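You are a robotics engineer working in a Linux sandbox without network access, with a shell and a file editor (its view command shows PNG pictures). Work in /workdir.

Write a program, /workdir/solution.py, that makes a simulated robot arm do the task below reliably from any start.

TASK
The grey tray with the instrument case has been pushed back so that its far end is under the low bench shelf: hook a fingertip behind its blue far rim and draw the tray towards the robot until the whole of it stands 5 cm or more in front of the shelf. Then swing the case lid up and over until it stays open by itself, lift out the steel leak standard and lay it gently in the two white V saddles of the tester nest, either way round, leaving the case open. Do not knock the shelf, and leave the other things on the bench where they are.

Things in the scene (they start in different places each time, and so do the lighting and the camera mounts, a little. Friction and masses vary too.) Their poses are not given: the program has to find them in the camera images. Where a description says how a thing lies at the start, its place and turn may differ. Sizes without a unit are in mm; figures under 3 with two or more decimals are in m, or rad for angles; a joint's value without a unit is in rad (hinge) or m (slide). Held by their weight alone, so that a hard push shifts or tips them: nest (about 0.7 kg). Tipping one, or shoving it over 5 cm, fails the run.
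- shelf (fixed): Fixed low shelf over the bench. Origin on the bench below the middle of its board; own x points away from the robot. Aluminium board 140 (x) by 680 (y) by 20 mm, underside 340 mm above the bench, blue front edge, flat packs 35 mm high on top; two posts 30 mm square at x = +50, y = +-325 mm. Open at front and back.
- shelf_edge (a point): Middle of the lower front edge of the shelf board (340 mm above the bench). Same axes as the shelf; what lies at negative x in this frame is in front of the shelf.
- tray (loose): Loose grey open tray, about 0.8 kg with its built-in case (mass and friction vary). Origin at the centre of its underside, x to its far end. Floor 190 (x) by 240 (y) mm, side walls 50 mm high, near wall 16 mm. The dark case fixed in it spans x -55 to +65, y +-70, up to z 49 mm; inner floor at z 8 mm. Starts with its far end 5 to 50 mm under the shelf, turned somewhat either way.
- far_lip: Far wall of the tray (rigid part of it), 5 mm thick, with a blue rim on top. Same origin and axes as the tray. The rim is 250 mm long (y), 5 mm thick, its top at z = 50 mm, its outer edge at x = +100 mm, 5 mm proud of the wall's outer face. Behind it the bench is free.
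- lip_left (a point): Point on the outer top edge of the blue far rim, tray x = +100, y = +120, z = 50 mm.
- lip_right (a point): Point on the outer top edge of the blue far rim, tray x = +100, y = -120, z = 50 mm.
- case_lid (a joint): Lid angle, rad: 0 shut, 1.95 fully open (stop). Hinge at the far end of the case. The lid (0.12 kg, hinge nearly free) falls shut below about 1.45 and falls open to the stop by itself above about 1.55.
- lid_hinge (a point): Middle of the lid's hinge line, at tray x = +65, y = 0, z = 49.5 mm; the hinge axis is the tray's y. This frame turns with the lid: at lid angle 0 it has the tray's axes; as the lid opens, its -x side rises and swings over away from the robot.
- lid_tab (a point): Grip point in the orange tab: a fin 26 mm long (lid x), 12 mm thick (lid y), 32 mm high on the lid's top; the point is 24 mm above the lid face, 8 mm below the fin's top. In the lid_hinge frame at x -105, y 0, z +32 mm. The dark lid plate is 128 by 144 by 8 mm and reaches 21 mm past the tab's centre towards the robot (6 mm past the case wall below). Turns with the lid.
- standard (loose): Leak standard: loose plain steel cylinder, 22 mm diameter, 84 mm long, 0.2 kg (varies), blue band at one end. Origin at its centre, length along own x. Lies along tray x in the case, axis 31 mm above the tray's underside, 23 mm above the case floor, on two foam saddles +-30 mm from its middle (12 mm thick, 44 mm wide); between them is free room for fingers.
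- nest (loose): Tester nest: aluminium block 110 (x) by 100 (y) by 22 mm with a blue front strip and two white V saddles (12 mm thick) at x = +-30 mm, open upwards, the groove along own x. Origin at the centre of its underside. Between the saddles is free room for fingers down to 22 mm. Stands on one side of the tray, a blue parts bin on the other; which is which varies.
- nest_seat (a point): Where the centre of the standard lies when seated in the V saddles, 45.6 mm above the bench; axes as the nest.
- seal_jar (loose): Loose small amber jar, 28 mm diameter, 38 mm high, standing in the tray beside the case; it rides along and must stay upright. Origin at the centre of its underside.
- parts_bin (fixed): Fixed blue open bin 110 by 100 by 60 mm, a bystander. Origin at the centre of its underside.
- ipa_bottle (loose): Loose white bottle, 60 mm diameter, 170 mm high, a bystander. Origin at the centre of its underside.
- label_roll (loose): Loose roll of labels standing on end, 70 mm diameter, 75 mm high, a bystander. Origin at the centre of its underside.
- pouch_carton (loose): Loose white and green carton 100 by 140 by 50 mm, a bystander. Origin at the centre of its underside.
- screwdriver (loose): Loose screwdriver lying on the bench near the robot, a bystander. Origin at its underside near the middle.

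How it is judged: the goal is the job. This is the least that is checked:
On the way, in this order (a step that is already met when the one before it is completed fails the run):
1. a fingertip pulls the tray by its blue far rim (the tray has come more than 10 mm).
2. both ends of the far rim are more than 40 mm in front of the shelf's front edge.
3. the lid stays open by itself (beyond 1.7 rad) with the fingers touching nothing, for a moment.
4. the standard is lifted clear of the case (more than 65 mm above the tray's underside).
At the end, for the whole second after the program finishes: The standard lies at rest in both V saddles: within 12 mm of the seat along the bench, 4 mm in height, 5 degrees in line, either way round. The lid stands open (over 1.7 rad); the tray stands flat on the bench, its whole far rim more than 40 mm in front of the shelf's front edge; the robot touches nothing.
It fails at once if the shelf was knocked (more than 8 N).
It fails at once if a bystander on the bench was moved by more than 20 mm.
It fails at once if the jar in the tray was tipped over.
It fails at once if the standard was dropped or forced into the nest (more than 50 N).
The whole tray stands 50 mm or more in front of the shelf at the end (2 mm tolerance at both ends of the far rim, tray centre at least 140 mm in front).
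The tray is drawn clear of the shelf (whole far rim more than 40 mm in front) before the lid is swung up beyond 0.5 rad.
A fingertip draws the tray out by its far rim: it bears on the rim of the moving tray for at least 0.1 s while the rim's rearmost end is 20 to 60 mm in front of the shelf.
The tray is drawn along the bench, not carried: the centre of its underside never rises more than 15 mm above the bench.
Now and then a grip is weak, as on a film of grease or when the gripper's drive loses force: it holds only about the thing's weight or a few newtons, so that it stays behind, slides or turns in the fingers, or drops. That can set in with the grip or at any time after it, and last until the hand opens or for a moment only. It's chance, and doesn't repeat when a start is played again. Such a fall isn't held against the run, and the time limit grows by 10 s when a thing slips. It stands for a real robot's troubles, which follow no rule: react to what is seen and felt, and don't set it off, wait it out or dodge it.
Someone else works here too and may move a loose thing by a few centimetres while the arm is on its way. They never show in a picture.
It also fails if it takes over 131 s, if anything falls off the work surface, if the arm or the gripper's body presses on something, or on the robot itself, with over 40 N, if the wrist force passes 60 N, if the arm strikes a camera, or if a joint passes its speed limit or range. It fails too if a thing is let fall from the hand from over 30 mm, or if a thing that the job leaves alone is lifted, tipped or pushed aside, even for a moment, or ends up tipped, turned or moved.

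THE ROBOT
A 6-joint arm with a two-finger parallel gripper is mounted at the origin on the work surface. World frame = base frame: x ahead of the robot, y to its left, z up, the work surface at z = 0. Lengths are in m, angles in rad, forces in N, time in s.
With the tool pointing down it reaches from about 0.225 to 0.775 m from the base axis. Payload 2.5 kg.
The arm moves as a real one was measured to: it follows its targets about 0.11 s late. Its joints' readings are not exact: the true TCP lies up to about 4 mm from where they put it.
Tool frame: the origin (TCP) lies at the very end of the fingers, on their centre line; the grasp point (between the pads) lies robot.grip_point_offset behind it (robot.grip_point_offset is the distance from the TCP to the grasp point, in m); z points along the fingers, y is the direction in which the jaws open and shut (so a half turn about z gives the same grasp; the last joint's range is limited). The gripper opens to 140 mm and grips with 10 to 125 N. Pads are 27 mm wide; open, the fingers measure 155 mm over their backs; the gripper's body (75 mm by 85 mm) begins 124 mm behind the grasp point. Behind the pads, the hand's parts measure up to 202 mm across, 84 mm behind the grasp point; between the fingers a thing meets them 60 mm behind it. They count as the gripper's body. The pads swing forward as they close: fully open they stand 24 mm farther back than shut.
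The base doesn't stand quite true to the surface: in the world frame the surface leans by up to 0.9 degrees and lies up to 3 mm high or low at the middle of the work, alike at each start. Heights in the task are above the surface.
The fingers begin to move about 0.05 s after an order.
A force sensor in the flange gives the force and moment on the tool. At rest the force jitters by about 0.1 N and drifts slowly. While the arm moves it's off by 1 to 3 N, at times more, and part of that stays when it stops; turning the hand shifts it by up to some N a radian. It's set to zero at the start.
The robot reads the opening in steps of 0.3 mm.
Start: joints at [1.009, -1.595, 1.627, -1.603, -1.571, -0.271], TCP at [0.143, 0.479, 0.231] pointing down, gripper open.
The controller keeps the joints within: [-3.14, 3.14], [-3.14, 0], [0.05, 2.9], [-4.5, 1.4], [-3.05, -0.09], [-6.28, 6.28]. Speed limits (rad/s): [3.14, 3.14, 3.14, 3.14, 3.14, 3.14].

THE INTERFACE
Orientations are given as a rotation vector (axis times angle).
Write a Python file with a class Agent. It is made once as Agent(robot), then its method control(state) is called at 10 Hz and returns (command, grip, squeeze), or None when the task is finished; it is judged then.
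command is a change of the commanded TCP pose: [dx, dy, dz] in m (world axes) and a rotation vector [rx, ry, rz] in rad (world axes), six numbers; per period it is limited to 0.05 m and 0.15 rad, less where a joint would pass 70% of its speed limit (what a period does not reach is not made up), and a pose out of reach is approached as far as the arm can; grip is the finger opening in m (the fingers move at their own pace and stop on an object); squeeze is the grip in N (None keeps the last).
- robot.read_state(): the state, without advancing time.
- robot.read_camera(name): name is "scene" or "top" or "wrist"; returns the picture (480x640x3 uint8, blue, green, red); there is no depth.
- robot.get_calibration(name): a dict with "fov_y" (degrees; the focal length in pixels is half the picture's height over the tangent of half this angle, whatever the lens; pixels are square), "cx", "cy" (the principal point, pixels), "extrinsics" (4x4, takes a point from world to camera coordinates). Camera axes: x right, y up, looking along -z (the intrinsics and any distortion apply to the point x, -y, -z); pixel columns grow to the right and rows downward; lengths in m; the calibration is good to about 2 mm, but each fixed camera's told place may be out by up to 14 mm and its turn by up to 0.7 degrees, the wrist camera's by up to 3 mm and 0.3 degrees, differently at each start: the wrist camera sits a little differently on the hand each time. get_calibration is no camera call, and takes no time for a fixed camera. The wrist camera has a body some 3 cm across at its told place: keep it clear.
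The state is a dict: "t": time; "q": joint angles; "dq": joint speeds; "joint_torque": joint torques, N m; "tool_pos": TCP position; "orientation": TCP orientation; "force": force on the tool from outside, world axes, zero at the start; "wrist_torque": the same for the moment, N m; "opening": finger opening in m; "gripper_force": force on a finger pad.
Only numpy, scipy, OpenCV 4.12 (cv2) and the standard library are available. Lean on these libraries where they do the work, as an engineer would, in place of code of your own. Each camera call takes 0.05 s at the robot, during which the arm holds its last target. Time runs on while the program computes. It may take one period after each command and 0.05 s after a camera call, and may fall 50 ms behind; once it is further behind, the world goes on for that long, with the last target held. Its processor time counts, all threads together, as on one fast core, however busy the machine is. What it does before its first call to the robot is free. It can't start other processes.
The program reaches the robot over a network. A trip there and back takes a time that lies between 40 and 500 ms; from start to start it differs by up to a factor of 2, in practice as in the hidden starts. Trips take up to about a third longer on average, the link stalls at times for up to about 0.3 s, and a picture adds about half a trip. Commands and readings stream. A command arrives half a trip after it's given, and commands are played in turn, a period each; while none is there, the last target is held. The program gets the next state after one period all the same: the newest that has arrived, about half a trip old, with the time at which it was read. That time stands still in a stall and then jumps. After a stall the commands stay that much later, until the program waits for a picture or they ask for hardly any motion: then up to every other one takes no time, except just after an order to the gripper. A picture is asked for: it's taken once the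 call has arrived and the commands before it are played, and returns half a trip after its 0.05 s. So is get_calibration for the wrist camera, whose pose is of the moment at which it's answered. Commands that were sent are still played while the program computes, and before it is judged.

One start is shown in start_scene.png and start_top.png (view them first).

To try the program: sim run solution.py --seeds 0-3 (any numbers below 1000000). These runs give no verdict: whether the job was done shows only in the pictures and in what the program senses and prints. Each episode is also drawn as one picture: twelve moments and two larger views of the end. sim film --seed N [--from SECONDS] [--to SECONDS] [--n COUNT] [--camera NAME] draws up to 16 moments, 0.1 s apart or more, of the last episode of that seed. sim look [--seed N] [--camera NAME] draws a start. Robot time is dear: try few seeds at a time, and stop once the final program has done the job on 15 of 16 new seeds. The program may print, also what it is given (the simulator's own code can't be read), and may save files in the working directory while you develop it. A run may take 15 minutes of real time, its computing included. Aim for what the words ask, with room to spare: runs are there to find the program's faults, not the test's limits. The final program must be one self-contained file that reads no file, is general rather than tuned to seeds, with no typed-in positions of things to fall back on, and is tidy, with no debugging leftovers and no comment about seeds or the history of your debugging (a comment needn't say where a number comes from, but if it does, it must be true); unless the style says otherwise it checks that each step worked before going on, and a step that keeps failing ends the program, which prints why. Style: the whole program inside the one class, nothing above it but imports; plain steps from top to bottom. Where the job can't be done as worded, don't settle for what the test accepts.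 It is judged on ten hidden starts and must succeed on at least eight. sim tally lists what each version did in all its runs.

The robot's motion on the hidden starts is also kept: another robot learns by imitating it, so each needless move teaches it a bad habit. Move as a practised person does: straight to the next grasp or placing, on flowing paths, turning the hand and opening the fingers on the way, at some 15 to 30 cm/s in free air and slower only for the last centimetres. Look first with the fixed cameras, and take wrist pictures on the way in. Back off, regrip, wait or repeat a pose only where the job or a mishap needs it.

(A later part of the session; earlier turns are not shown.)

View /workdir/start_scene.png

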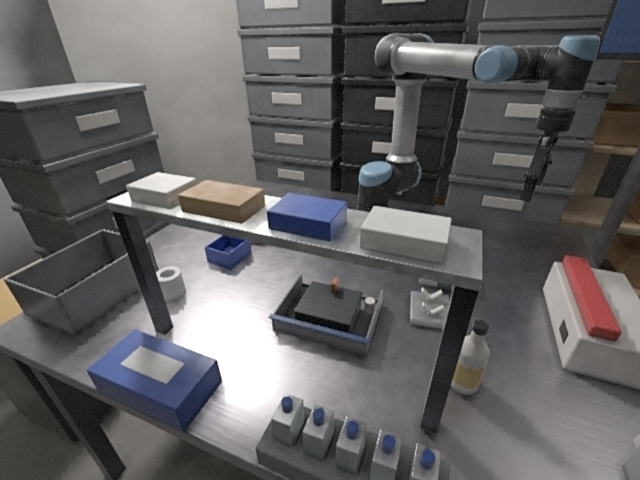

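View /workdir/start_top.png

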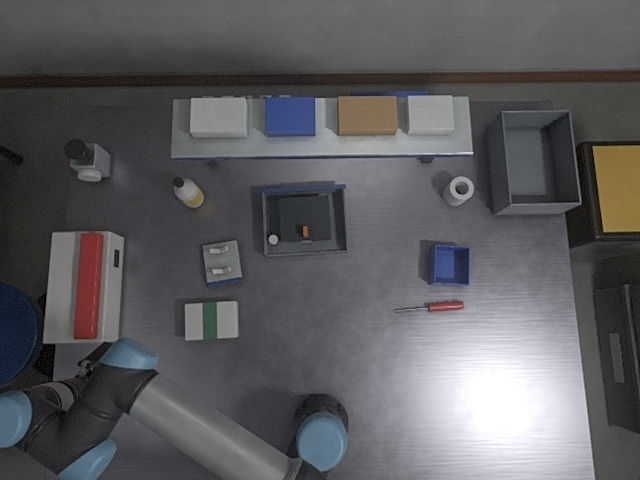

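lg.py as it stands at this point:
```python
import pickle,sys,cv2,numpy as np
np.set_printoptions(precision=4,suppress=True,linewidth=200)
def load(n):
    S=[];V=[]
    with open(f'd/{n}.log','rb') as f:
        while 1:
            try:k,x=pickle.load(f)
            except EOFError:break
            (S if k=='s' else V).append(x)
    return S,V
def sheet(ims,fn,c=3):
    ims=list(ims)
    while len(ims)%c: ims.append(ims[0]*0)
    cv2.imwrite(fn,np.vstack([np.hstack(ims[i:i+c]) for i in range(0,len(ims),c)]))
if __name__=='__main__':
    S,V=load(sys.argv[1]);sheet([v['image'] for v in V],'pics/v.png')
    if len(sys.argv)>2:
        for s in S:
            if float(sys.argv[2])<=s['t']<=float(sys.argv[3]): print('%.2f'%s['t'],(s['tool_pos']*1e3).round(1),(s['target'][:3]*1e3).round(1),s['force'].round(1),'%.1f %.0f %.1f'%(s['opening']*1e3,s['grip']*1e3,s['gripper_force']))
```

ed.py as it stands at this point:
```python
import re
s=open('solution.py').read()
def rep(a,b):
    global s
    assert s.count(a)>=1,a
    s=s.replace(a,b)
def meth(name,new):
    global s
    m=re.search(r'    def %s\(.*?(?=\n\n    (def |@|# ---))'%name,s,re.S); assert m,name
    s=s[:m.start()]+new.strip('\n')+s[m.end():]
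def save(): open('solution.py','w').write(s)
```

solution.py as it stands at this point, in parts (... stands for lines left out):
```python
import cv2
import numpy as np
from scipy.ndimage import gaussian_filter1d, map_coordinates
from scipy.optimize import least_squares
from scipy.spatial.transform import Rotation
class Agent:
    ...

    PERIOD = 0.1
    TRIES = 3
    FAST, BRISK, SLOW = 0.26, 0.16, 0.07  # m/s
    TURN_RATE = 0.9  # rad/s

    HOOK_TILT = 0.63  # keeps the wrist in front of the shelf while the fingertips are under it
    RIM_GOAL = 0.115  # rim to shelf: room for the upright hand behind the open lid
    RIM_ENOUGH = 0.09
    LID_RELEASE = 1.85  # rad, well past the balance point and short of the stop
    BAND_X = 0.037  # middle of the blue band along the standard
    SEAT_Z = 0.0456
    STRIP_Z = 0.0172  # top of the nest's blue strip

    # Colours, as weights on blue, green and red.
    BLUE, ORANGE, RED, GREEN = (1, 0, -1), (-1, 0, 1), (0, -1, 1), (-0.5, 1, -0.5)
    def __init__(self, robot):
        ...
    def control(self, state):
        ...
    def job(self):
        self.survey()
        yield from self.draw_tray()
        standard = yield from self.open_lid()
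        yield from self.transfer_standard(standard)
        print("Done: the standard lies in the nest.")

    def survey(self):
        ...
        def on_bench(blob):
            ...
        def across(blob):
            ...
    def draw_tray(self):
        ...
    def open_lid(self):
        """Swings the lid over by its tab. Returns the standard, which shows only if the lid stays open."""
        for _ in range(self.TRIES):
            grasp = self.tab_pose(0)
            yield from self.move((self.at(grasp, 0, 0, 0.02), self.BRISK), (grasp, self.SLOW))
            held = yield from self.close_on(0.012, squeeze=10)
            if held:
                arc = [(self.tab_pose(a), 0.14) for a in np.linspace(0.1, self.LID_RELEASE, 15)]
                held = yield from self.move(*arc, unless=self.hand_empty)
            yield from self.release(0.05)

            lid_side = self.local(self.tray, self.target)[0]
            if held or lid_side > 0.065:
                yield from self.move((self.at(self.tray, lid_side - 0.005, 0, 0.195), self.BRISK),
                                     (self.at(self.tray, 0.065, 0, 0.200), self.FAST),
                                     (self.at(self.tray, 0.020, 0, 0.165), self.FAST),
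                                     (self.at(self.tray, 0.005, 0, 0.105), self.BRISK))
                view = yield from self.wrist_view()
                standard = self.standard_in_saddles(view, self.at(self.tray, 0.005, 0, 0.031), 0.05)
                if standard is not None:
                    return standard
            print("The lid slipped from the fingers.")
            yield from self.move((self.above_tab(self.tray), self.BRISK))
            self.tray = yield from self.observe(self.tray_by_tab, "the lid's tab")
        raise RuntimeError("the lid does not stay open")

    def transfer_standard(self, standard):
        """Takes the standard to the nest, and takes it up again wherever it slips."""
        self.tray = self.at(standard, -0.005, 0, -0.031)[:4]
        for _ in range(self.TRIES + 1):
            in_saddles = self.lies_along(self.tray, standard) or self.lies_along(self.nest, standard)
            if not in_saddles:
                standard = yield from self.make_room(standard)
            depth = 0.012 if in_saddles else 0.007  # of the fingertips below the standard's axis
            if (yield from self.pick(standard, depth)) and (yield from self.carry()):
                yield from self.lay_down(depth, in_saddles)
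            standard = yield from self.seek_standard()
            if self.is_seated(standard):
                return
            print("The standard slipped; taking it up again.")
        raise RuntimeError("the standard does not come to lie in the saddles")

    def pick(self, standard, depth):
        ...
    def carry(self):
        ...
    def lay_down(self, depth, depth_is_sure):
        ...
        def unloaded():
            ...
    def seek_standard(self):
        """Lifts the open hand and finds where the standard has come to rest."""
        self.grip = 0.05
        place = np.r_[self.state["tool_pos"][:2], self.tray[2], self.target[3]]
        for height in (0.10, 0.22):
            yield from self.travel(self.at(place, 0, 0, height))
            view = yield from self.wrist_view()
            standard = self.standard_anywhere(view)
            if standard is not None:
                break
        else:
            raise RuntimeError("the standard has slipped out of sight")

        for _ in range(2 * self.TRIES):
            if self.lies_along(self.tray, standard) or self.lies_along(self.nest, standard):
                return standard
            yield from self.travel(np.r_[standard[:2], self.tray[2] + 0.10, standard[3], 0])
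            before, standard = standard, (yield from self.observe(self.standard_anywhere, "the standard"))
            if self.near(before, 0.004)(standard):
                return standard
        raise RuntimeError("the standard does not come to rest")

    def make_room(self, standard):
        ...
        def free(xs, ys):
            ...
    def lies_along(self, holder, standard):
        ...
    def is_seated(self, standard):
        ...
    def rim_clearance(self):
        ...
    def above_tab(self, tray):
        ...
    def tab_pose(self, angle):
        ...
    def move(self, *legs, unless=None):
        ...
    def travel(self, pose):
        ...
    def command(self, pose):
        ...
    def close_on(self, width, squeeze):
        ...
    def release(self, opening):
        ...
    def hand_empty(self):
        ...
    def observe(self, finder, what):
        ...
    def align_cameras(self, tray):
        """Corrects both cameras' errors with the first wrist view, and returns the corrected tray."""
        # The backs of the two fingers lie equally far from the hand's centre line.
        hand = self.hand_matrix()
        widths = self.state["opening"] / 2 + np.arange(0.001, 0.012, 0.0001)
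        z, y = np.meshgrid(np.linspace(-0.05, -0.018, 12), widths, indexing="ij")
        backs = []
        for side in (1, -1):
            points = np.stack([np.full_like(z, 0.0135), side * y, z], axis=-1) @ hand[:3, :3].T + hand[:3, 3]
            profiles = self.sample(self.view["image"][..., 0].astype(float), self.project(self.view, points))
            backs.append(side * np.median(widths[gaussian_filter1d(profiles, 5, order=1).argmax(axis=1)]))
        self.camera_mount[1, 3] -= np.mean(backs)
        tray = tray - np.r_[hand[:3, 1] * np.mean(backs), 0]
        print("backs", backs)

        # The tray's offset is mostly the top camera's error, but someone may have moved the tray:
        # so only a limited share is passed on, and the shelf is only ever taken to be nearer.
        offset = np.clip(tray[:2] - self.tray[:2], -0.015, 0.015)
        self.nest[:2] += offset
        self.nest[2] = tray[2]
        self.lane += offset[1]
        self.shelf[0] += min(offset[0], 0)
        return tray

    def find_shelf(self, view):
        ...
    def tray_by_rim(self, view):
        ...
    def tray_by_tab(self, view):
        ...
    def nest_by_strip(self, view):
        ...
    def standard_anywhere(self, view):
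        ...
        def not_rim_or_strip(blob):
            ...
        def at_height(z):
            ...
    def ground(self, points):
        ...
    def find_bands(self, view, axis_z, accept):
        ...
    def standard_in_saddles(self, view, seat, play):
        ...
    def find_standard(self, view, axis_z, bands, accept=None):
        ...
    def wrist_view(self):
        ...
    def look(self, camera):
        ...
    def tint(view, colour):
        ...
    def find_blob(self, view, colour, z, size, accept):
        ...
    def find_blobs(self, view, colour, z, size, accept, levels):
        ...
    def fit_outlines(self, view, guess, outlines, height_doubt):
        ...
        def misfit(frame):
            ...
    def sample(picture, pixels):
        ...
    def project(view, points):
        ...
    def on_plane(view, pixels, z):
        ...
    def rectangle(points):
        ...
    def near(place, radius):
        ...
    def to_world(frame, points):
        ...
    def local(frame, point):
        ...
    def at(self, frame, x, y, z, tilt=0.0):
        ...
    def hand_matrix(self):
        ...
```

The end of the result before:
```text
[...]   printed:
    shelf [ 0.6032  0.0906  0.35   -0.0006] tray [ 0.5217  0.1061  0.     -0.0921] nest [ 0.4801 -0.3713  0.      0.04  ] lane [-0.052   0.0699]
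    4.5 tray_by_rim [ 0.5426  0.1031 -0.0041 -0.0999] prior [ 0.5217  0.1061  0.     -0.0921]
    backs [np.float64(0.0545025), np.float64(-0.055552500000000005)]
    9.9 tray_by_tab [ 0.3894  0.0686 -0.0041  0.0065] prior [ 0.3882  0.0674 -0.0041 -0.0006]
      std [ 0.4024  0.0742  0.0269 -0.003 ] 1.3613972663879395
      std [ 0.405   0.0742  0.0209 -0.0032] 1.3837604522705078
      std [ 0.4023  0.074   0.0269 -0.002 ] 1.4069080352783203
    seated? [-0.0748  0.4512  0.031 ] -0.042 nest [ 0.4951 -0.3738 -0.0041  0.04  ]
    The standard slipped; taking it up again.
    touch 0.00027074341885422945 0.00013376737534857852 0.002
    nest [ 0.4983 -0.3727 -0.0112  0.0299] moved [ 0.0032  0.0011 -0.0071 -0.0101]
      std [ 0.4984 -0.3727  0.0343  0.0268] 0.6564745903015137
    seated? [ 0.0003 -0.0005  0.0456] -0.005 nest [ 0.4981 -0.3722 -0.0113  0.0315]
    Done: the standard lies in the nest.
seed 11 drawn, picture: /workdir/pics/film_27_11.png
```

```bash
cd /workdir; python3 lg.py r11 5.5 9.3;python3 lg.py r11 17.8 20.3; cat > e5.py <<'E'
from ed import *
import ed,re
ed.s=re.sub(r' +print\("(touch|backs|  std)".*\n','',ed.s)
rep("RIM_GOAL = 0.115","RIM_GOAL = 0.125");rep("RIM_ENOUGH = 0.09","RIM_ENOUGH = 0.105")
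rep("np.arange(0.001, 0.012, 0.0001)","np.arange(0.0005, 0.0125, 0.0001)")
rep('''        offset = np.clip(tray[:2] - self.tray[:2], -0.015, 0.015)
''','''        offset = np.clip(tray[:2] - self.tray[:2], -0.018, 0.018)
''')
rep('''        self.tray = self.at(standard, -0.005, 0, -0.031)[:4]
        for _ in range(self.TRIES + 1)''','''        for _ in range(self.TRIES + 1)''')
rep('''                if standard is not None:
                    return standard
            print("The lid''','''                if standard is not None:
                    self.tray = self.at(standard, -0.005, 0, -0.031)[:4]
                    if self.rim_clearance() < 0.06:
                        raise RuntimeError("the tray has slid back towards the shelf")
                    return standard
            print("The lid''')
rep('''        yield from self.transfer_standard(standard)
        print("Done: the standard lies in the nest.")''','''        standard = yield from self.transfer_standard(standard)
        off_seat = np.hypot(*self.local(self.nest, standard)[:2])
        print(f"Done: the tray stands {1000 * self.rim_clearance():.0f} mm in front of the shelf, "
              f"and the standard lies {1000 * off_seat:.1f} mm from the middle of its seat.")''')
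rep('''            if self.is_seated(standard):
                return
''','''            if self.is_seated(standard):
                return standard
''')
save()
E
python3 e5.py; cat solution.py; awk 'length>110' solution.py
```

View /workdir/pics/film_27_11.png

```text
5.57 [630.1  95.2  99.8] [676.3  90.2  45.7] [-0.2  1.7  0.8] 100.0 100 0.0
5.64 [637.7  94.4  92.3] [678.5  90.   39.2] [-1.1  2.3  0.5] 100.0 100 0.0
5.72 [646.4  93.4  84.2] [679.7  89.8  33.4] [-0.9  0.1  1. ] 100.0 100 0.0
5.88 [661.2  91.8  69. ] [678.5  90.   29.4] [0.4 0.8 1.1] 100.0 100 0.0
5.97 [668.5  91.   60. ] [673.7  90.2  27.4] [-0.2  1.7  0.5] 100.0 100 0.0
6.04 [671.9  90.6  54.7] [665.5  89.9  27.1] [-0.8  0.9 -0.2] 100.0 100 0.0
6.14 [675.4  90.2  47.6] [654.6  88.8  27.4] [-0.4  1.5  0.8] 100.0 100 0.0
6.25 [677.8  90.   40.8] [642.2  87.   27.8] [-0.3  1.3  0.4] 100.0 100 0.0
6.36 [679.2  89.9  35. ] [629.4  85.1  28.2] [-0.2  0.9  0.7] 100.0 100 0.0
6.45 [678.5  89.9  30.9] [616.5  83.1  28.6] [-0.3  1.3  0.9] 100.0 100 0.0
6.55 [674.9  90.   28.2] [603.7  81.1  29. ] [-0.1  2.2  0.8] 100.0 100 0.0
6.68 [665.1  89.7  27.4] [590.8  79.1  29.4] [3.3 2.7 0. ] 100.0 100 1.1
6.78 [655.4  88.8  27.6] [578.   77.1  29.9] [ 2.6  2.5 -0. ] 100.0 100 0.8
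6.86 [645.5  87.4  27.9] [565.2  75.2  30.3] [2.1 2.7 0.2] 100.0 100 0.8
6.96 [632.9  85.5  28.3] [552.3  73.2  30.7] [3.4 2.  0.2] 100.0 100 0.8
7.07 [619.   83.4  28.7] [539.5  71.2  31.1] [1.9 2.2 0.2] 100.0 100 0.8
7.17 [606.2  81.4  29.2] [527.8  69.4  31.5] [1.1 2.2 0.4] 100.0 100 0.8
7.26 [594.4  79.6  29.6] [519.4  68.1  31.8] [2.6 2.6 0.6] 100.0 100 0.8
7.36 [581.5  77.6  30. ] [515.2  67.5  31.9] [ 2.1  2.3 -1.1] 100.0 100 0.8
7.47 [566.5  75.3  30.5] [514.2  67.3  31.9] [ 1.8  1.8 -0.1] 100.0 100 0.8
7.56 [555.8  73.6  30.8] [514.2  67.3  33.3] [1.5 1.8 0.8] 100.0 50 0.8
7.68 [540.   71.2  31.3] [514.2  67.3  38.6] [1.3 2.2 1.1] 100.0 50 0.7
7.78 [528.8  69.5  31.6] [514.2  67.3  49.3] [2.3 1.3 0.8] 100.0 50 0.7
7.87 [521.7  68.4  31.9] [512.5  67.3  63.8] [ 0.8  1.7 -0.3] 100.0 50 0.6
7.92 [518.3  67.9  32. ] [505.7  67.3  79.4] [0.5 1.9 0.8] 100.0 50 0.7
8.02 [515.5  67.5  32.1] [491.8  67.3  94.5] [1.  1.8 0.2] 100.0 50 0.7
8.14 [514.5  67.4  33.2] [472.3  67.3 108.2] [1.5 1.8 0.4] 75.6 50 0.6
8.28 [514.1  67.3  38.8] [450.3  67.3 118.5] [ 0.3 -0.1  0.2] 50.2 50 0.0
8.33 [514.1  67.3  44. ] [427.4  67.4 124.1] [-0.2  0.8 -1. ] 49.8 50 0.0
8.38 [513.8  67.2  48.7] [404.   67.4 125.8] [-1.6  0.4 -0.6] 49.8 50 0.0
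8.47 [511.9  67.3  62.2] [381.6  67.4 125.9] [ 0.7  1.6 -1.2] 49.8 50 0.0
8.57 [505.4  67.2  77.1] [363.7  67.4 125.9] [-0.1  0.5 -0.7] 49.8 50 0.0
8.78 [473.1  67.1 106.7] [353.   67.4 125.9] [0.1 1.7 2.3] 49.8 50 0.0
8.88 [453.5  67.1 116.2] [348.9  67.4 125.9] [ 2.2 -0.   2.4] 49.8 50 0.0
8.97 [430.6  67.2 122.4] [348.2  67.4 125.9] [0.3 0.8 0.8] 49.8 50 0.0
9.03 [416.9  67.2 124.1] [348.2  67.4 125.9] [ 0.1 -0.5  1.7] 49.8 50 0.0
9.13 [393.9  67.3 125.2] [348.2  67.4 125.9] [ 1.1 -0.3  1.1] 49.8 50 0.0
9.28 [367.2  67.4 125.7] [348.1  67.4 124.6] [1.3 1.1 0.8] 49.8 50 0.0
17.81 [402.3  74.2  16.3] [402.4  74.2  14.9] [2.5 1.5 0.6] 49.8 0 0.0
17.96 [402.4  74.2  15. ] [402.4  74.2  14.9] [2.  1.6 0.4] 47.8 0 0.0
18.06 [402.4  74.2  14.9] [402.4  74.2  14.9] [1.8 1.3 0.3] 23.4 0 0.0
18.17 [402.5  74.1  15. ] [402.4  74.2  16.3] [1.5 0.2 2.7] 21.0 0 17.5
18.27 [402.5  74.1  15. ] [402.4  74.2  21.6] [2.3 0.2 1.6] 21.0 0 17.4
18.32 [402.5  74.1  15. ] [402.4  74.2  32.3] [2.  0.2 1.5] 21.0 0 17.4
18.45 [402.5  74.1  15. ] [402.4  74.2  46.9] [2.  0.1 0.3] 21.4 0 8.4
18.54 [402.5  74.1  15. ] [402.5  73.   62.4] [2.5 0.1 0.9] 21.4 0 8.3
18.54 [402.5  74.1  15. ] [403.   67.3  75.8] [2.5 0.1 0.9] 21.4 0 8.3
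18.75 [402.2  74.1  19.2] [404.2  54.1  85.9] [ 1.7  0.9 -0.5] 21.4 0 7.6
18.85 [402.3  74.1  27. ] [406.   33.5  92.8] [1.7 0.6 0.9] 21.4 0 6.6
18.95 [402.4  74.1  34.4] [408.2   8.9  97.7] [1.1 0.3 4. ] 18.6 0 6.5
18.96 [402.4  74.1  35.3] [411.  -16.5 101.4] [0.5 0.7 5.6] 17.6 0 7.2
19.06 [402.6  73.9  48.4] [410.9 -15.2 101.3] [ 2.   1.6 -0.8] 0.0 50 0.0
19.20 [403.   69.7  68.7] [410.4  -9.9 101. ] [1.6 3.3 0.9] 0.0 50 0.0
19.36 [404.8  51.1  85.8] [409.4   0.6 100.3] [ 1.4  2.  -0. ] 0.0 50 0.0
19.44 [406.3  34.6  91.8] [408.1  15.2  99.5] [ 0.8  2.9 -0.3] 0.0 50 0.0
19.56 [409.    6.9  97.7] [406.6  31.   98.5] [1.2 1.1 0.8] 0.0 50 0.0
19.64 [410.7  -9.9 100.4] [405.1  46.5  97.6] [ 2.3 -1.7  0.8] 7.8 50 0.0
19.74 [410.9 -13.8 101.1] [403.9  59.9  96.8] [ 2.  -0.   0.1] 32.9 50 0.0
19.84 [410.4  -9.4 100.9] [403.   68.9  96.2] [ 1.6 -0.1  0.1] 49.8 50 0.0
19.95 [409.5   1.4 100.3] [402.6  72.9  96. ] [ 1.9  0.4 -0.1] 49.8 50 0.0
20.03 [408.4  12.9  99.6] [402.6  73.9  95.9] [ 1.7  0.6 -0.3] 49.8 50 0.0
20.14 [406.9  29.5  98.6] [402.6  73.9  95.9] [ 1.9  1.4 -0.1] 49.8 50 0.0
20.25 [405.3  45.9  97.6] [402.6  73.9  95.9] [2.  2.5 1.5] 49.8 50 0.0
import cv2
import numpy as np
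from scipy.ndimage import gaussian_filter1d, map_coordinates
from scipy.optimize import least_squares
from scipy.spatial.transform import Rotation


class Agent:
    """Draws the tray out, opens the case and lays the leak standard in the nest.

    A thing's frame is [x, y, z, yaw]. A hand pose adds a tilt, which points the fingers away
    from the robot. At yaw 0 the jaws open along y and the wrist camera is on the robot's side
    of the hand, away from the shelf. The steps are generators that yield one command a period.
    """

    PERIOD = 0.1
    TRIES = 3
    FAST, BRISK, SLOW = 0.26, 0.16, 0.07  # m/s
    TURN_RATE = 0.9  # rad/s

    HOOK_TILT = 0.63  # keeps the wrist in front of the shelf while the fingertips are under it
    RIM_GOAL = 0.125  # rim to shelf: room for the upright hand behind the open lid
    RIM_ENOUGH = 0.105
    LID_RELEASE = 1.85  # rad, well past the balance point and short of the stop
    BAND_X = 0.037  # middle of the blue band along the standard
    SEAT_Z = 0.0456
    STRIP_Z = 0.0172  # top of the nest's blue strip

    # Colours, as weights on blue, green and red.
    BLUE, ORANGE, RED, GREEN = (1, 0, -1), (-1, 0, 1), (0, -1, 1), (-0.5, 1, -0.5)

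    def __init__(self, robot):
        self.robot = robot
        self.state = None
        self.target = None  # commanded hand pose
        self.grip, self.squeeze = 0.14, 20
        self.camera_mount = self.wrist_calibration = None
        self.view = None  # latest wrist view
        self.shelf = self.tray = self.nest = self.lane = None
        self.steps = self.job()

    def control(self, state):
        self.state = state
        try:
            return next(self.steps, None)
        except RuntimeError as reason:
            print(f"Stopped: {reason}.")
            return None

    # ---------------------------------------------------------------- the job

    def job(self):
        self.survey()
        yield from self.draw_tray()
        standard = yield from self.open_lid()
        standard = yield from self.transfer_standard(standard)
        off_seat = np.hypot(*self.local(self.nest, standard)[:2])
        print(f"Done: the tray stands {1000 * self.rim_clearance():.0f} mm in front of the shelf, "
              f"and the standard lies {1000 * off_seat:.1f} mm from the middle of its seat.")

    def survey(self):
        """Finds the shelf, the tray, the nest and a free lane for the tray in the top picture."""
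        hand = self.hand_matrix()
        self.target = np.r_[hand[:3, 3], np.arctan2(-hand[1, 0], -hand[0, 0]), 0]
        self.wrist_calibration = self.robot.get_calibration("wrist")
        self.camera_mount = np.linalg.inv(self.wrist_calibration["extrinsics"] @ hand)

        view = self.look("top")
        self.shelf = self.find_shelf(view)

        def on_bench(blob):
            return self.local(self.shelf, blob)[0] < 0.075 and np.hypot(*blob[:2]) < 0.78

        def across(blob):
            return on_bench(blob) and abs(blob[3]) < 0.8

        rim = self.find_blob(view, self.BLUE, 0.05, (0.25, 0.02), across)
        strip = self.find_blob(view, self.BLUE, self.STRIP_Z, (0.10, 0.016), across)
        if rim is None or strip is None:
            raise RuntimeError("the top camera does not show both the tray and the nest")
        self.tray = self.at(rim, -0.093, 0, -0.05)[:4]
        self.nest = self.at(strip, 0.061, 0, -self.STRIP_Z)[:4]

        # The nest, the bin, the carton (by its band) and the screwdriver (by its handle).
        obstacles = [(self.nest, 0.07),
                     (self.find_blob(view, self.BLUE, 0.045, (0.12, 0.115), on_bench), 0.075),
                     (self.find_blob(view, self.GREEN, 0.05, (0.10, 0.04), on_bench), 0.085),
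                     (self.find_blob(view, self.RED, 0.012, (0.10, 0.025), on_bench), 0.14)]
        spans = [(thing[1], radius + 0.155) for thing, radius in obstacles
                 if thing is not None and abs(thing[1] - self.tray[1]) > 0.15]
        self.lane = np.sort([max([y + r for y, r in spans if y < self.tray[1]], default=-np.inf),
                             min([y - r for y, r in spans if y > self.tray[1]], default=np.inf)])

    def draw_tray(self):
        """Hooks the rim with both fingertips, set apart so that the tray cannot slew."""
        for attempt in range(self.TRIES):
            self.grip = 0.10
            tilt = self.HOOK_TILT
            yield from self.move((self.at(self.tray, 0.06, 0, 0.145, tilt), self.FAST))
            tray = yield from self.observe(self.tray_by_rim, "the tray's rim")
            if attempt == 0:
                tray = self.align_cameras(tray)
            self.tray = tray

            # A tray that stands deeper under the shelf needs a flatter hand.
            tilt += 2.5 * max(0, -self.rim_clearance() - 0.05)
            goal = self.at(self.shelf, -self.RIM_GOAL - 0.1, self.local(self.shelf, self.tray)[1], 0)
            goal[1:3] = np.clip(goal[1], *self.lane), self.tray[2]
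            # The fingers rise a little as they pull, so that they do not wedge the tray down.
            yield from self.move((self.at(self.tray, 0.129, 0, 0.065, tilt), self.BRISK),
                                 (self.at(self.tray, 0.141, 0, 0.031, tilt), self.SLOW),
                                 (self.at(self.tray, 0.126, 0, 0.031, tilt), self.SLOW),
                                 (self.at(goal, 0.126, 0, 0.036, tilt), 0.13))
            self.grip = 0.05
            yield from self.move((self.at(goal, 0.126, 0, 0.085, tilt), self.BRISK),
                                 (self.at(goal, 0.060, 0, 0.130, 0.6 * tilt), self.FAST),
                                 (self.above_tab(goal), self.FAST))
            self.tray = goal[:4]
            self.tray = yield from self.observe(self.tray_by_tab, "the lid's tab")
            if self.rim_clearance() > self.RIM_ENOUGH:
                return
            print("The tray is not clear of the shelf yet.")
        raise RuntimeError("the tray does not come clear of the shelf")

    def open_lid(self):
        """Swings the lid over by its tab. Returns the standard, which shows only if the lid stays open."""
        for _ in range(self.TRIES):
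            grasp = self.tab_pose(0)
            yield from self.move((self.at(grasp, 0, 0, 0.02), self.BRISK), (grasp, self.SLOW))
            held = yield from self.close_on(0.012, squeeze=10)
            if held:
                arc = [(self.tab_pose(a), 0.14) for a in np.linspace(0.1, self.LID_RELEASE, 15)]
                held = yield from self.move(*arc, unless=self.hand_empty)
            yield from self.release(0.05)

            lid_side = self.local(self.tray, self.target)[0]
            if held or lid_side > 0.065:
                yield from self.move((self.at(self.tray, lid_side - 0.005, 0, 0.195), self.BRISK),
                                     (self.at(self.tray, 0.065, 0, 0.200), self.FAST),
                                     (self.at(self.tray, 0.020, 0, 0.165), self.FAST),
                                     (self.at(self.tray, 0.005, 0, 0.105), self.BRISK))
                view = yield from self.wrist_view()
                standard = self.standard_in_saddles(view, self.at(self.tray, 0.005, 0, 0.031), 0.05)
                if standard is not None:
                    self.tray = self.at(standard, -0.005, 0, -0.031)[:4]
                    if self.rim_clearance() < 0.06:
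                        raise RuntimeError("the tray has slid back towards the shelf")
                    return standard
            print("The lid slipped from the fingers.")
            yield from self.move((self.above_tab(self.tray), self.BRISK))
            self.tray = yield from self.observe(self.tray_by_tab, "the lid's tab")
        raise RuntimeError("the lid does not stay open")

    def transfer_standard(self, standard):
        """Takes the standard to the nest, and takes it up again wherever it slips."""
        for _ in range(self.TRIES + 1):
            in_saddles = self.lies_along(self.tray, standard) or self.lies_along(self.nest, standard)
            if not in_saddles:
                standard = yield from self.make_room(standard)
            depth = 0.012 if in_saddles else 0.007  # of the fingertips below the standard's axis
            if (yield from self.pick(standard, depth)) and (yield from self.carry()):
                yield from self.lay_down(depth, in_saddles)
            standard = yield from self.seek_standard()
            if self.is_seated(standard):
                return standard
            print("The standard slipped; taking it up again.")
        raise RuntimeError("the standard does not come to lie in the saddles")

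    def pick(self, standard, depth):
        grasp = self.at(standard, 0, 0, -depth)
        yield from self.move((self.at(grasp, 0, 0, 0.035), self.BRISK), (grasp, self.SLOW))
        return (yield from self.close_on(0.022, squeeze=15))

    def carry(self):
        """Lifts the standard and takes it past the open lid to just above the nest."""
        lifted = self.target.copy()
        lifted[2] = self.tray[2] + 0.09
        side = np.sign(self.local(self.tray, self.nest)[1])
        legs = [(lifted, self.BRISK)]
        if side * self.local(self.tray, lifted)[1] < 0.08:
            legs.append((self.at(self.tray, 0.015, 0.11 * side, 0.11), self.FAST))
        legs.append((self.at(self.nest, 0, 0, 0.085), self.FAST))
        return (yield from self.move(*legs, unless=self.hand_empty))

    def lay_down(self, depth, depth_is_sure):
        """Lowers the standard until the saddles are felt, and lets go."""
        nest = self.nest_by_strip((yield from self.wrist_view()))
        if nest is None:
            print("The nest is not where it stood; looking from higher up.")
            yield from self.move((self.at(self.nest, 0, 0, 0.16, 0.3), self.BRISK))
            nest = yield from self.observe(self.nest_by_strip, "the nest")
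        self.nest = nest

        # The band shows whether the standard has shifted in the fingers.
        bands = self.find_bands(self.view, self.target[2] + depth, self.near(self.target, 0.06))
        places = [x for x, y, _ in (self.local(self.target, band) for band in bands) if abs(y) < 0.006]
        shift = places[0] - np.sign(places[0]) * self.BAND_X if places else 0
        sure = depth_is_sure and places and abs(shift) < 0.0025
< truncated lines 262-389 >
...turn abs(self.state["opening"] - width) < 0.004

    def release(self, opening):
        self.grip = opening
        for _ in range(2):
            yield self.command(self.target)

    def hand_empty(self):
        return self.state["opening"] < 0.006

    # ---------------------------------------------------------------- finding the things

    def observe(self, finder, what):
        """Runs a finder on a wrist view, with fresh pictures if it finds nothing."""
        for _ in range(self.TRIES):
            found = finder((yield from self.wrist_view()))
            if found is not None:
                return found
        raise RuntimeError(f"the wrist camera does not show {what}")

    def align_cameras(self, tray):
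        """Corrects both cameras' errors with the first wrist view, and returns the corrected tray."""
        # The backs of the two fingers lie equally far from the hand's centre line.
        hand = self.hand_matrix()
        widths = self.state["opening"] / 2 + np.arange(0.0005, 0.0125, 0.0001)
        z, y = np.meshgrid(np.linspace(-0.05, -0.018, 12), widths, indexing="ij")
        backs = []
        for side in (1, -1):
            points = np.stack([np.full_like(z, 0.0135), side * y, z], axis=-1) @ hand[:3, :3].T + hand[:3, 3]
            profiles = self.sample(self.view["image"][..., 0].astype(float), self.project(self.view, points))
            backs.append(side * np.median(widths[gaussian_filter1d(profiles, 5, order=1).argmax(axis=1)]))
        self.camera_mount[1, 3] -= np.mean(backs)
        tray = tray - np.r_[hand[:3, 1] * np.mean(backs), 0]

        # The tray's offset is mostly the top camera's error, but someone may have moved the tray:
        # so only a limited share is passed on, and the shelf is only ever taken to be nearer.
        offset = np.clip(tray[:2] - self.tray[:2], -0.018, 0.018)
        self.nest[:2] += offset
        self.nest[2] = tray[2]
        self.lane += offset[1]
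        self.shelf[0] += min(offset[0], 0)
        return tray

    def find_shelf(self, view):
        """The shelf's front edge is the longest thin blue line in the top picture."""
        thin = cv2.morphologyEx(self.tint(view, self.BLUE), cv2.MORPH_TOPHAT, np.ones((9, 1))) > 0.04
        lines = cv2.HoughLines(thin.astype(np.uint8), 1, np.pi / 720, 150)
        if lines is None:
            raise RuntimeError("the top camera does not show the shelf's edge")
        rho, theta = lines[0, 0]
        pixels = np.argwhere(thin)[:, ::-1]
        pixels = pixels[abs(pixels @ [np.cos(theta), np.sin(theta)] - rho) < 3]
        return self.rectangle(self.on_plane(view, pixels, 0.35))[:4]

    def tray_by_rim(self, view):
        """The tray from a view of its whole rim, whose known length also gives the height."""
        rim = self.find_blob(view, self.BLUE, self.tray[2] + 0.05, (0.25, 0.015),
                             self.near(self.at(self.tray, 0.093, 0, 0), 0.1))
        if rim is None:
            return None
        outline = [(0.090, -0.125, 0.05), (0.1, -0.125, 0.05), (0.1, 0.125, 0.05), (0.090, 0.125, 0.05)]
        return self.fit_outlines(view, self.at(rim, -0.094, 0, -0.05), [(self.BLUE, outline)], 0.02)

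    def tray_by_tab(self, view):
        """The tray from above: by the tab, and by the rim where it shows between the fingers."""
        tab = self.find_blob(view, self.ORANGE, self.tray[2] + 0.08, (0.034, 0.012),
                             self.near(self.above_tab(self.tray), 0.2))
        if tab is None:
            return None
        rim = self.find_blob(view, self.BLUE, self.tray[2] + 0.05, (0.10, 0.014),
                             self.near(self.at(np.r_[tab[:3], self.tray[3]], 0.135, 0, 0), 0.06))
        tab[3] = self.tray[3] if rim is None else rim[3]
        top = [(-0.053, -0.006, 0.0895), (-0.027, -0.006, 0.0895),
               (-0.027, 0.006, 0.0895), (-0.053, 0.006, 0.0895)]
        outlines = [(self.ORANGE, top)]
        guess = self.at(tab, 0.042, 0, -0.08)
        if rim is None:
            return guess[:4]
        y = self.local(guess, rim)[1]
        outlines.append((self.BLUE, [(0.1, y - 0.045, 0.05), (0.1, y + 0.045, 0.05)]))
        return self.fit_outlines(view, guess, outlines, 0.00005)

    def nest_by_strip(self, view):
        """The nest from its blue front strip, whose known length also gives the height."""
        top = self.STRIP_Z
        strip = self.find_blob(view, self.BLUE, self.nest[2] + top, (0.10, 0.012),
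                               self.near(self.at(self.nest, -0.061, 0, 0), 0.1))
        if strip is None:
            return None
        outline = [(-0.066, -0.05, top), (-0.055, -0.05, top), (-0.055, 0.05, top), (-0.066, 0.05, top)]
        return self.fit_outlines(view, self.at(strip, 0.061, 0, -top), [(self.BLUE, outline)], 0.02)

    def standard_anywhere(self, view):
        """The standard, at the height of whatever it lies on."""
        nest = self.nest_by_strip(view)
        if nest is not None:
            self.nest = nest

        def not_rim_or_strip(blob):
            pixel = self.project(view, [blob[:3]])
            for frame, x, half, z in ((self.tray, 0.094, 0.135, 0.05), (self.nest, -0.061, 0.052, self.STRIP_Z)):
                place = self.local(frame, self.on_plane(view, pixel, frame[2] + z)[0])
                if abs(place[0] - x) < 0.01 and abs(place[1]) < half:
                    return False
            return True

        def at_height(z):
            return self.find_standard(view, z, self.find_bands(view, z, not_rim_or_strip))

        seated = self.standard_in_saddles(view, self.at(self.nest, 0, 0, self.SEAT_Z), 0.02)
        if seated is not None and self.lies_along(self.nest, seated):
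            return seated
        standard = at_height(self.tray[2] + 0.025)
        if standard is None:
            return None
        axis = self.to_world(standard, np.linspace((-0.03, 0, 0), (0.03, 0, 0), 9))
        return at_height(self.ground(axis) + 0.011)

    def ground(self, points):
        """The height of the highest part of the bench, tray or nest under these points."""
        # Blocks, mirrored in y, in mm: from x, to x, from y, to y, top.
        tray = [(-95, 100, 0, 120, 5), (-95, 100, 115, 120, 50), (-55, 65, 0, 70, 8), (-55, 65, 66, 70, 49),
                (-55, -51, 0, 70, 49), (61, 125, 0, 72, 170), (-31, -19, 0, 22, 20), (29, 41, 0, 22, 20)]
        nest = [(-66, 55, 0, 50, 22), (-36, -24, 0, 25, 34.6), (24, 36, 0, 25, 34.6)]
        right, left = sorted((self.tray, self.nest), key=lambda frame: frame[1])
        tops = [np.interp(points[:, 1].mean(), (right[1], left[1]), (right[2], left[2]))]
        for frame, blocks in ((self.tray, tray), (self.nest, nest)):
            x, y, _ = 1000 * np.transpose([self.local(frame, point) for point in points])
            tops += [frame[2] + top / 1000 for x0, x1, y0, y1, top in blocks
                     if np.any((x0 <= x) & (x <= x1) & (y0 <= abs(y)) & (abs(y) <= y1))]
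        return max(tops)

    def find_bands(self, view, axis_z, accept):
        """Patches that may be the standard's blue band, placed over the standard's axis."""
        return self.find_blobs(view, self.BLUE, axis_z + 0.008, (0.022, 0.012), accept, (0.08, 0.12, 0.17))

    def standard_in_saddles(self, view, seat, play):
        """The standard, if its centre lies within `play` of a seat."""
        bands = self.find_bands(view, seat[2], self.near(seat, self.BAND_X + play))
        return self.find_standard(view, seat[2], bands, self.near(seat, play))

    def find_standard(self, view, axis_z, bands, accept=None):
        """The lying standard: from its band, the steel's streaks of light run along its axis."""
        frames = [self.at(np.r_[band[:2], axis_z, band[3] + turn], self.BAND_X, 0, 0)[:4]
                  for band in bands for turn in np.radians(np.r_[-25:26, 155:206])]
        frames = [frame for frame in frames if accept is None or accept(frame)]
        if not frames:
            return None
        shade = np.log(cv2.GaussianBlur(view["image"][..., 0].astype(np.float32), (0, 0), 1) + 20)
        x, y = np.meshgrid(np.linspace(-0.027, 0.037, 17), np.linspace(-0.013, 0.013, 27), indexing="ij")
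        skin = np.stack([x, y, np.sqrt(np.maximum(0.011 ** 2 - y ** 2, 0))], axis=-1)
        slopes = np.diff(self.sample(shade, self.project(view, [self.to_world(f, skin) for f in frames])))
        low, high = np.percentile(slopes, [25, 75], axis=1)
        streaks = np.sum(np.maximum(low, 0) + np.maximum(-high, 0), axis=1)
        standard = frames[streaks.argmax()]
        standard[3] = np.arctan(np.tan(standard[3]))
        return standard if streaks.max() > 0.05 else None

    # ---------------------------------------------------------------- pictures

    def wrist_view(self):
        """A wrist picture, once the arm has caught up with its target."""
        for _ in range(2):
            yield self.command(self.target)
        self.view = self.look("wrist")
        return self.view

    def look(self, camera):
        """A picture with its camera's pose (x right, y down, z ahead) and intrinsics."""
        image = self.robot.read_camera(camera)
        self.state = self.robot.read_state()
        if camera == "wrist":
            calibration, pose = self.wrist_calibration, self.hand_matrix() @ self.camera_mount
        else:
            calibration = self.robot.get_calibration(camera)
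            pose = np.linalg.inv(calibration["extrinsics"])
        return {"image": image, "pose": pose @ np.diag([1, -1, -1, 1]),
                "focal": len(image) / 2 / np.tan(np.radians(calibration["fov_y"]) / 2),
                "centre": np.array([calibration["cx"], calibration["cy"]])}

    @staticmethod
    def tint(view, colour):
        """How much each pixel leans to a colour, whatever the light's strength and cast."""
        image = cv2.GaussianBlur(view["image"].astype(np.float32), (0, 0), 0.7)
        weights = np.float32([colour])
        tint = cv2.transform(image, weights) / (cv2.transform(image, abs(weights)) + 20)
        return tint - np.median(tint[::8, ::8])

    def find_blob(self, view, colour, z, size, accept):
        return next(iter(self.find_blobs(view, colour, z, size, accept, (0.055, 0.09, 0.14, 0.2))), None)

    def find_blobs(self, view, colour, z, size, accept, levels):
        """The accepted patches of a colour at height z that match a length and width, best first."""
        glint = int(0.004 * view["focal"] / (view["pose"][2, 3] - z)) | 1  # pixels of glare to bridge
        tint = cv2.morphologyEx(self.tint(view, colour), cv2.MORPH_CLOSE, np.ones((glint, glint)))
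        matches = []
        for level in levels:
            count, labels, stats, _ = cv2.connectedComponentsWithStats((tint > level).astype(np.uint8))
            for label in range(1, count):
                left, top, width, height, area = stats[label]
                if not 30 <= area <= 15000:
                    continue
                patch = labels[top:top + height, left:left + width] == label
                blob = self.rectangle(self.on_plane(view, np.argwhere(patch)[:, ::-1] + (left, top), z))
                misfit = np.linalg.norm((blob[4:] / size - 1) / (0.3, 0.8))
                if misfit < 1 and accept(blob):
                    matches.append((misfit, blob))
        return [blob for _, blob in sorted(matches, key=lambda match: match[0])]

    def fit_outlines(self, view, guess, outlines, height_doubt):
        """Refines a frame until its coloured outlines, anticlockwise from above, meet the picture's."""
        guess = guess[:4]
        offsets = np.arange(-12, 12.1, 0.25)
        points, normals, found = [], [], []
        for colour, corners in outlines:
            chroma = cv2.transform(view["image"].astype(np.float32), np.float32([colour]))
            for start, end in zip(corners, corners[1:]):
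                edge = np.linspace(start, end, 16)[2:-2]
                pixels = self.project(view, self.to_world(guess, edge))
                du, dv = pixels[-1] - pixels[0]
                outward = np.array([-dv, du]) / np.hypot(du, dv)
                profiles = self.sample(chroma, pixels[:, None] + offsets[:, None] * outward)
                steepest = gaussian_filter1d(profiles, 5, order=1).argmin(axis=1)
                points.extend(edge)
                normals.extend([outward] * len(edge))
                found.extend(pixels + offsets[steepest, None] * outward)
        points, normals, found = np.array(points), np.array(normals), np.array(found)

        def misfit(frame):
            gaps = np.sum((self.project(view, self.to_world(frame, points)) - found) * normals, axis=1)
            return np.r_[gaps, (frame[2] - guess[2]) / height_doubt]

        fit = least_squares(misfit, guess, loss="soft_l1", x_scale=[1, 1, 1, 10])
        return fit.x if np.median(abs(fit.fun)) < 1.5 and abs(fit.x[2] - guess[2]) < 0.016 else None

    @staticmethod
    def sample(picture, pixels):
        return map_coordinates(picture, [pixels[..., 1], pixels[..., 0]], order=1, mode="nearest")

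    # ---------------------------------------------------------------- geometry

    @staticmethod
    def project(view, points):
        rays = (np.asarray(points) - view["pose"][:3, 3]) @ view["pose"][:3, :3]
        return view["centre"] + view["focal"] * rays[..., :2] / rays[..., 2:]

    @staticmethod
    def on_plane(view, pixels, z):
        """Where the rays through these pixels reach height z."""
        rays = np.c_[(pixels - view["centre"]) / view["focal"], np.ones(len(pixels))] @ view["pose"][:3, :3].T
        eye = view["pose"][:3, 3]
        return eye + rays * (z - eye[2]) / rays[:, 2:]

    @staticmethod
    def rectangle(points):
        """[x, y, z, yaw of the short side, length, width] of the rectangle that the points fill."""
        spread, axes = np.linalg.eigh(np.cov(points[:, :2].T))
        yaw = np.arctan(np.tan(np.arctan2(axes[1, 0], axes[0, 0])))
        return np.r_[points.mean(axis=0), yaw, np.sqrt(12 * abs(spread[::-1]))]

    @staticmethod
    def near(place, radius):
        return lambda blob: np.linalg.norm(blob[:2] - place[:2]) < radius

    @staticmethod
    def to_world(frame, points):
        c, s = np.cos(frame[3]), np.sin(frame[3])
        return frame[:3] + np.asarray(points) @ [[c, s, 0], [-s, c, 0], [0, 0, 1]]

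    @staticmethod
    def local(frame, point):
        return Rotation.from_euler("z", -frame[3]).apply(point[:3] - frame[:3])

    def at(self, frame, x, y, z, tilt=0.0):
        """The hand pose at a point of a frame, turned as the frame is."""
        return np.r_[self.to_world(frame, (x, y, z)), frame[3], tilt]

    def hand_matrix(self):
        hand = np.eye(4)
        hand[:3, :3] = Rotation.from_rotvec(self.state["orientation"]).as_matrix()
        hand[:3, 3] = self.state["tool_pos"]
        return hand
            for frame, x, half, z in ((self.tray, 0.094, 0.135, 0.05), (self.nest, -0.061, 0.052, self.STRIP_Z)):
```

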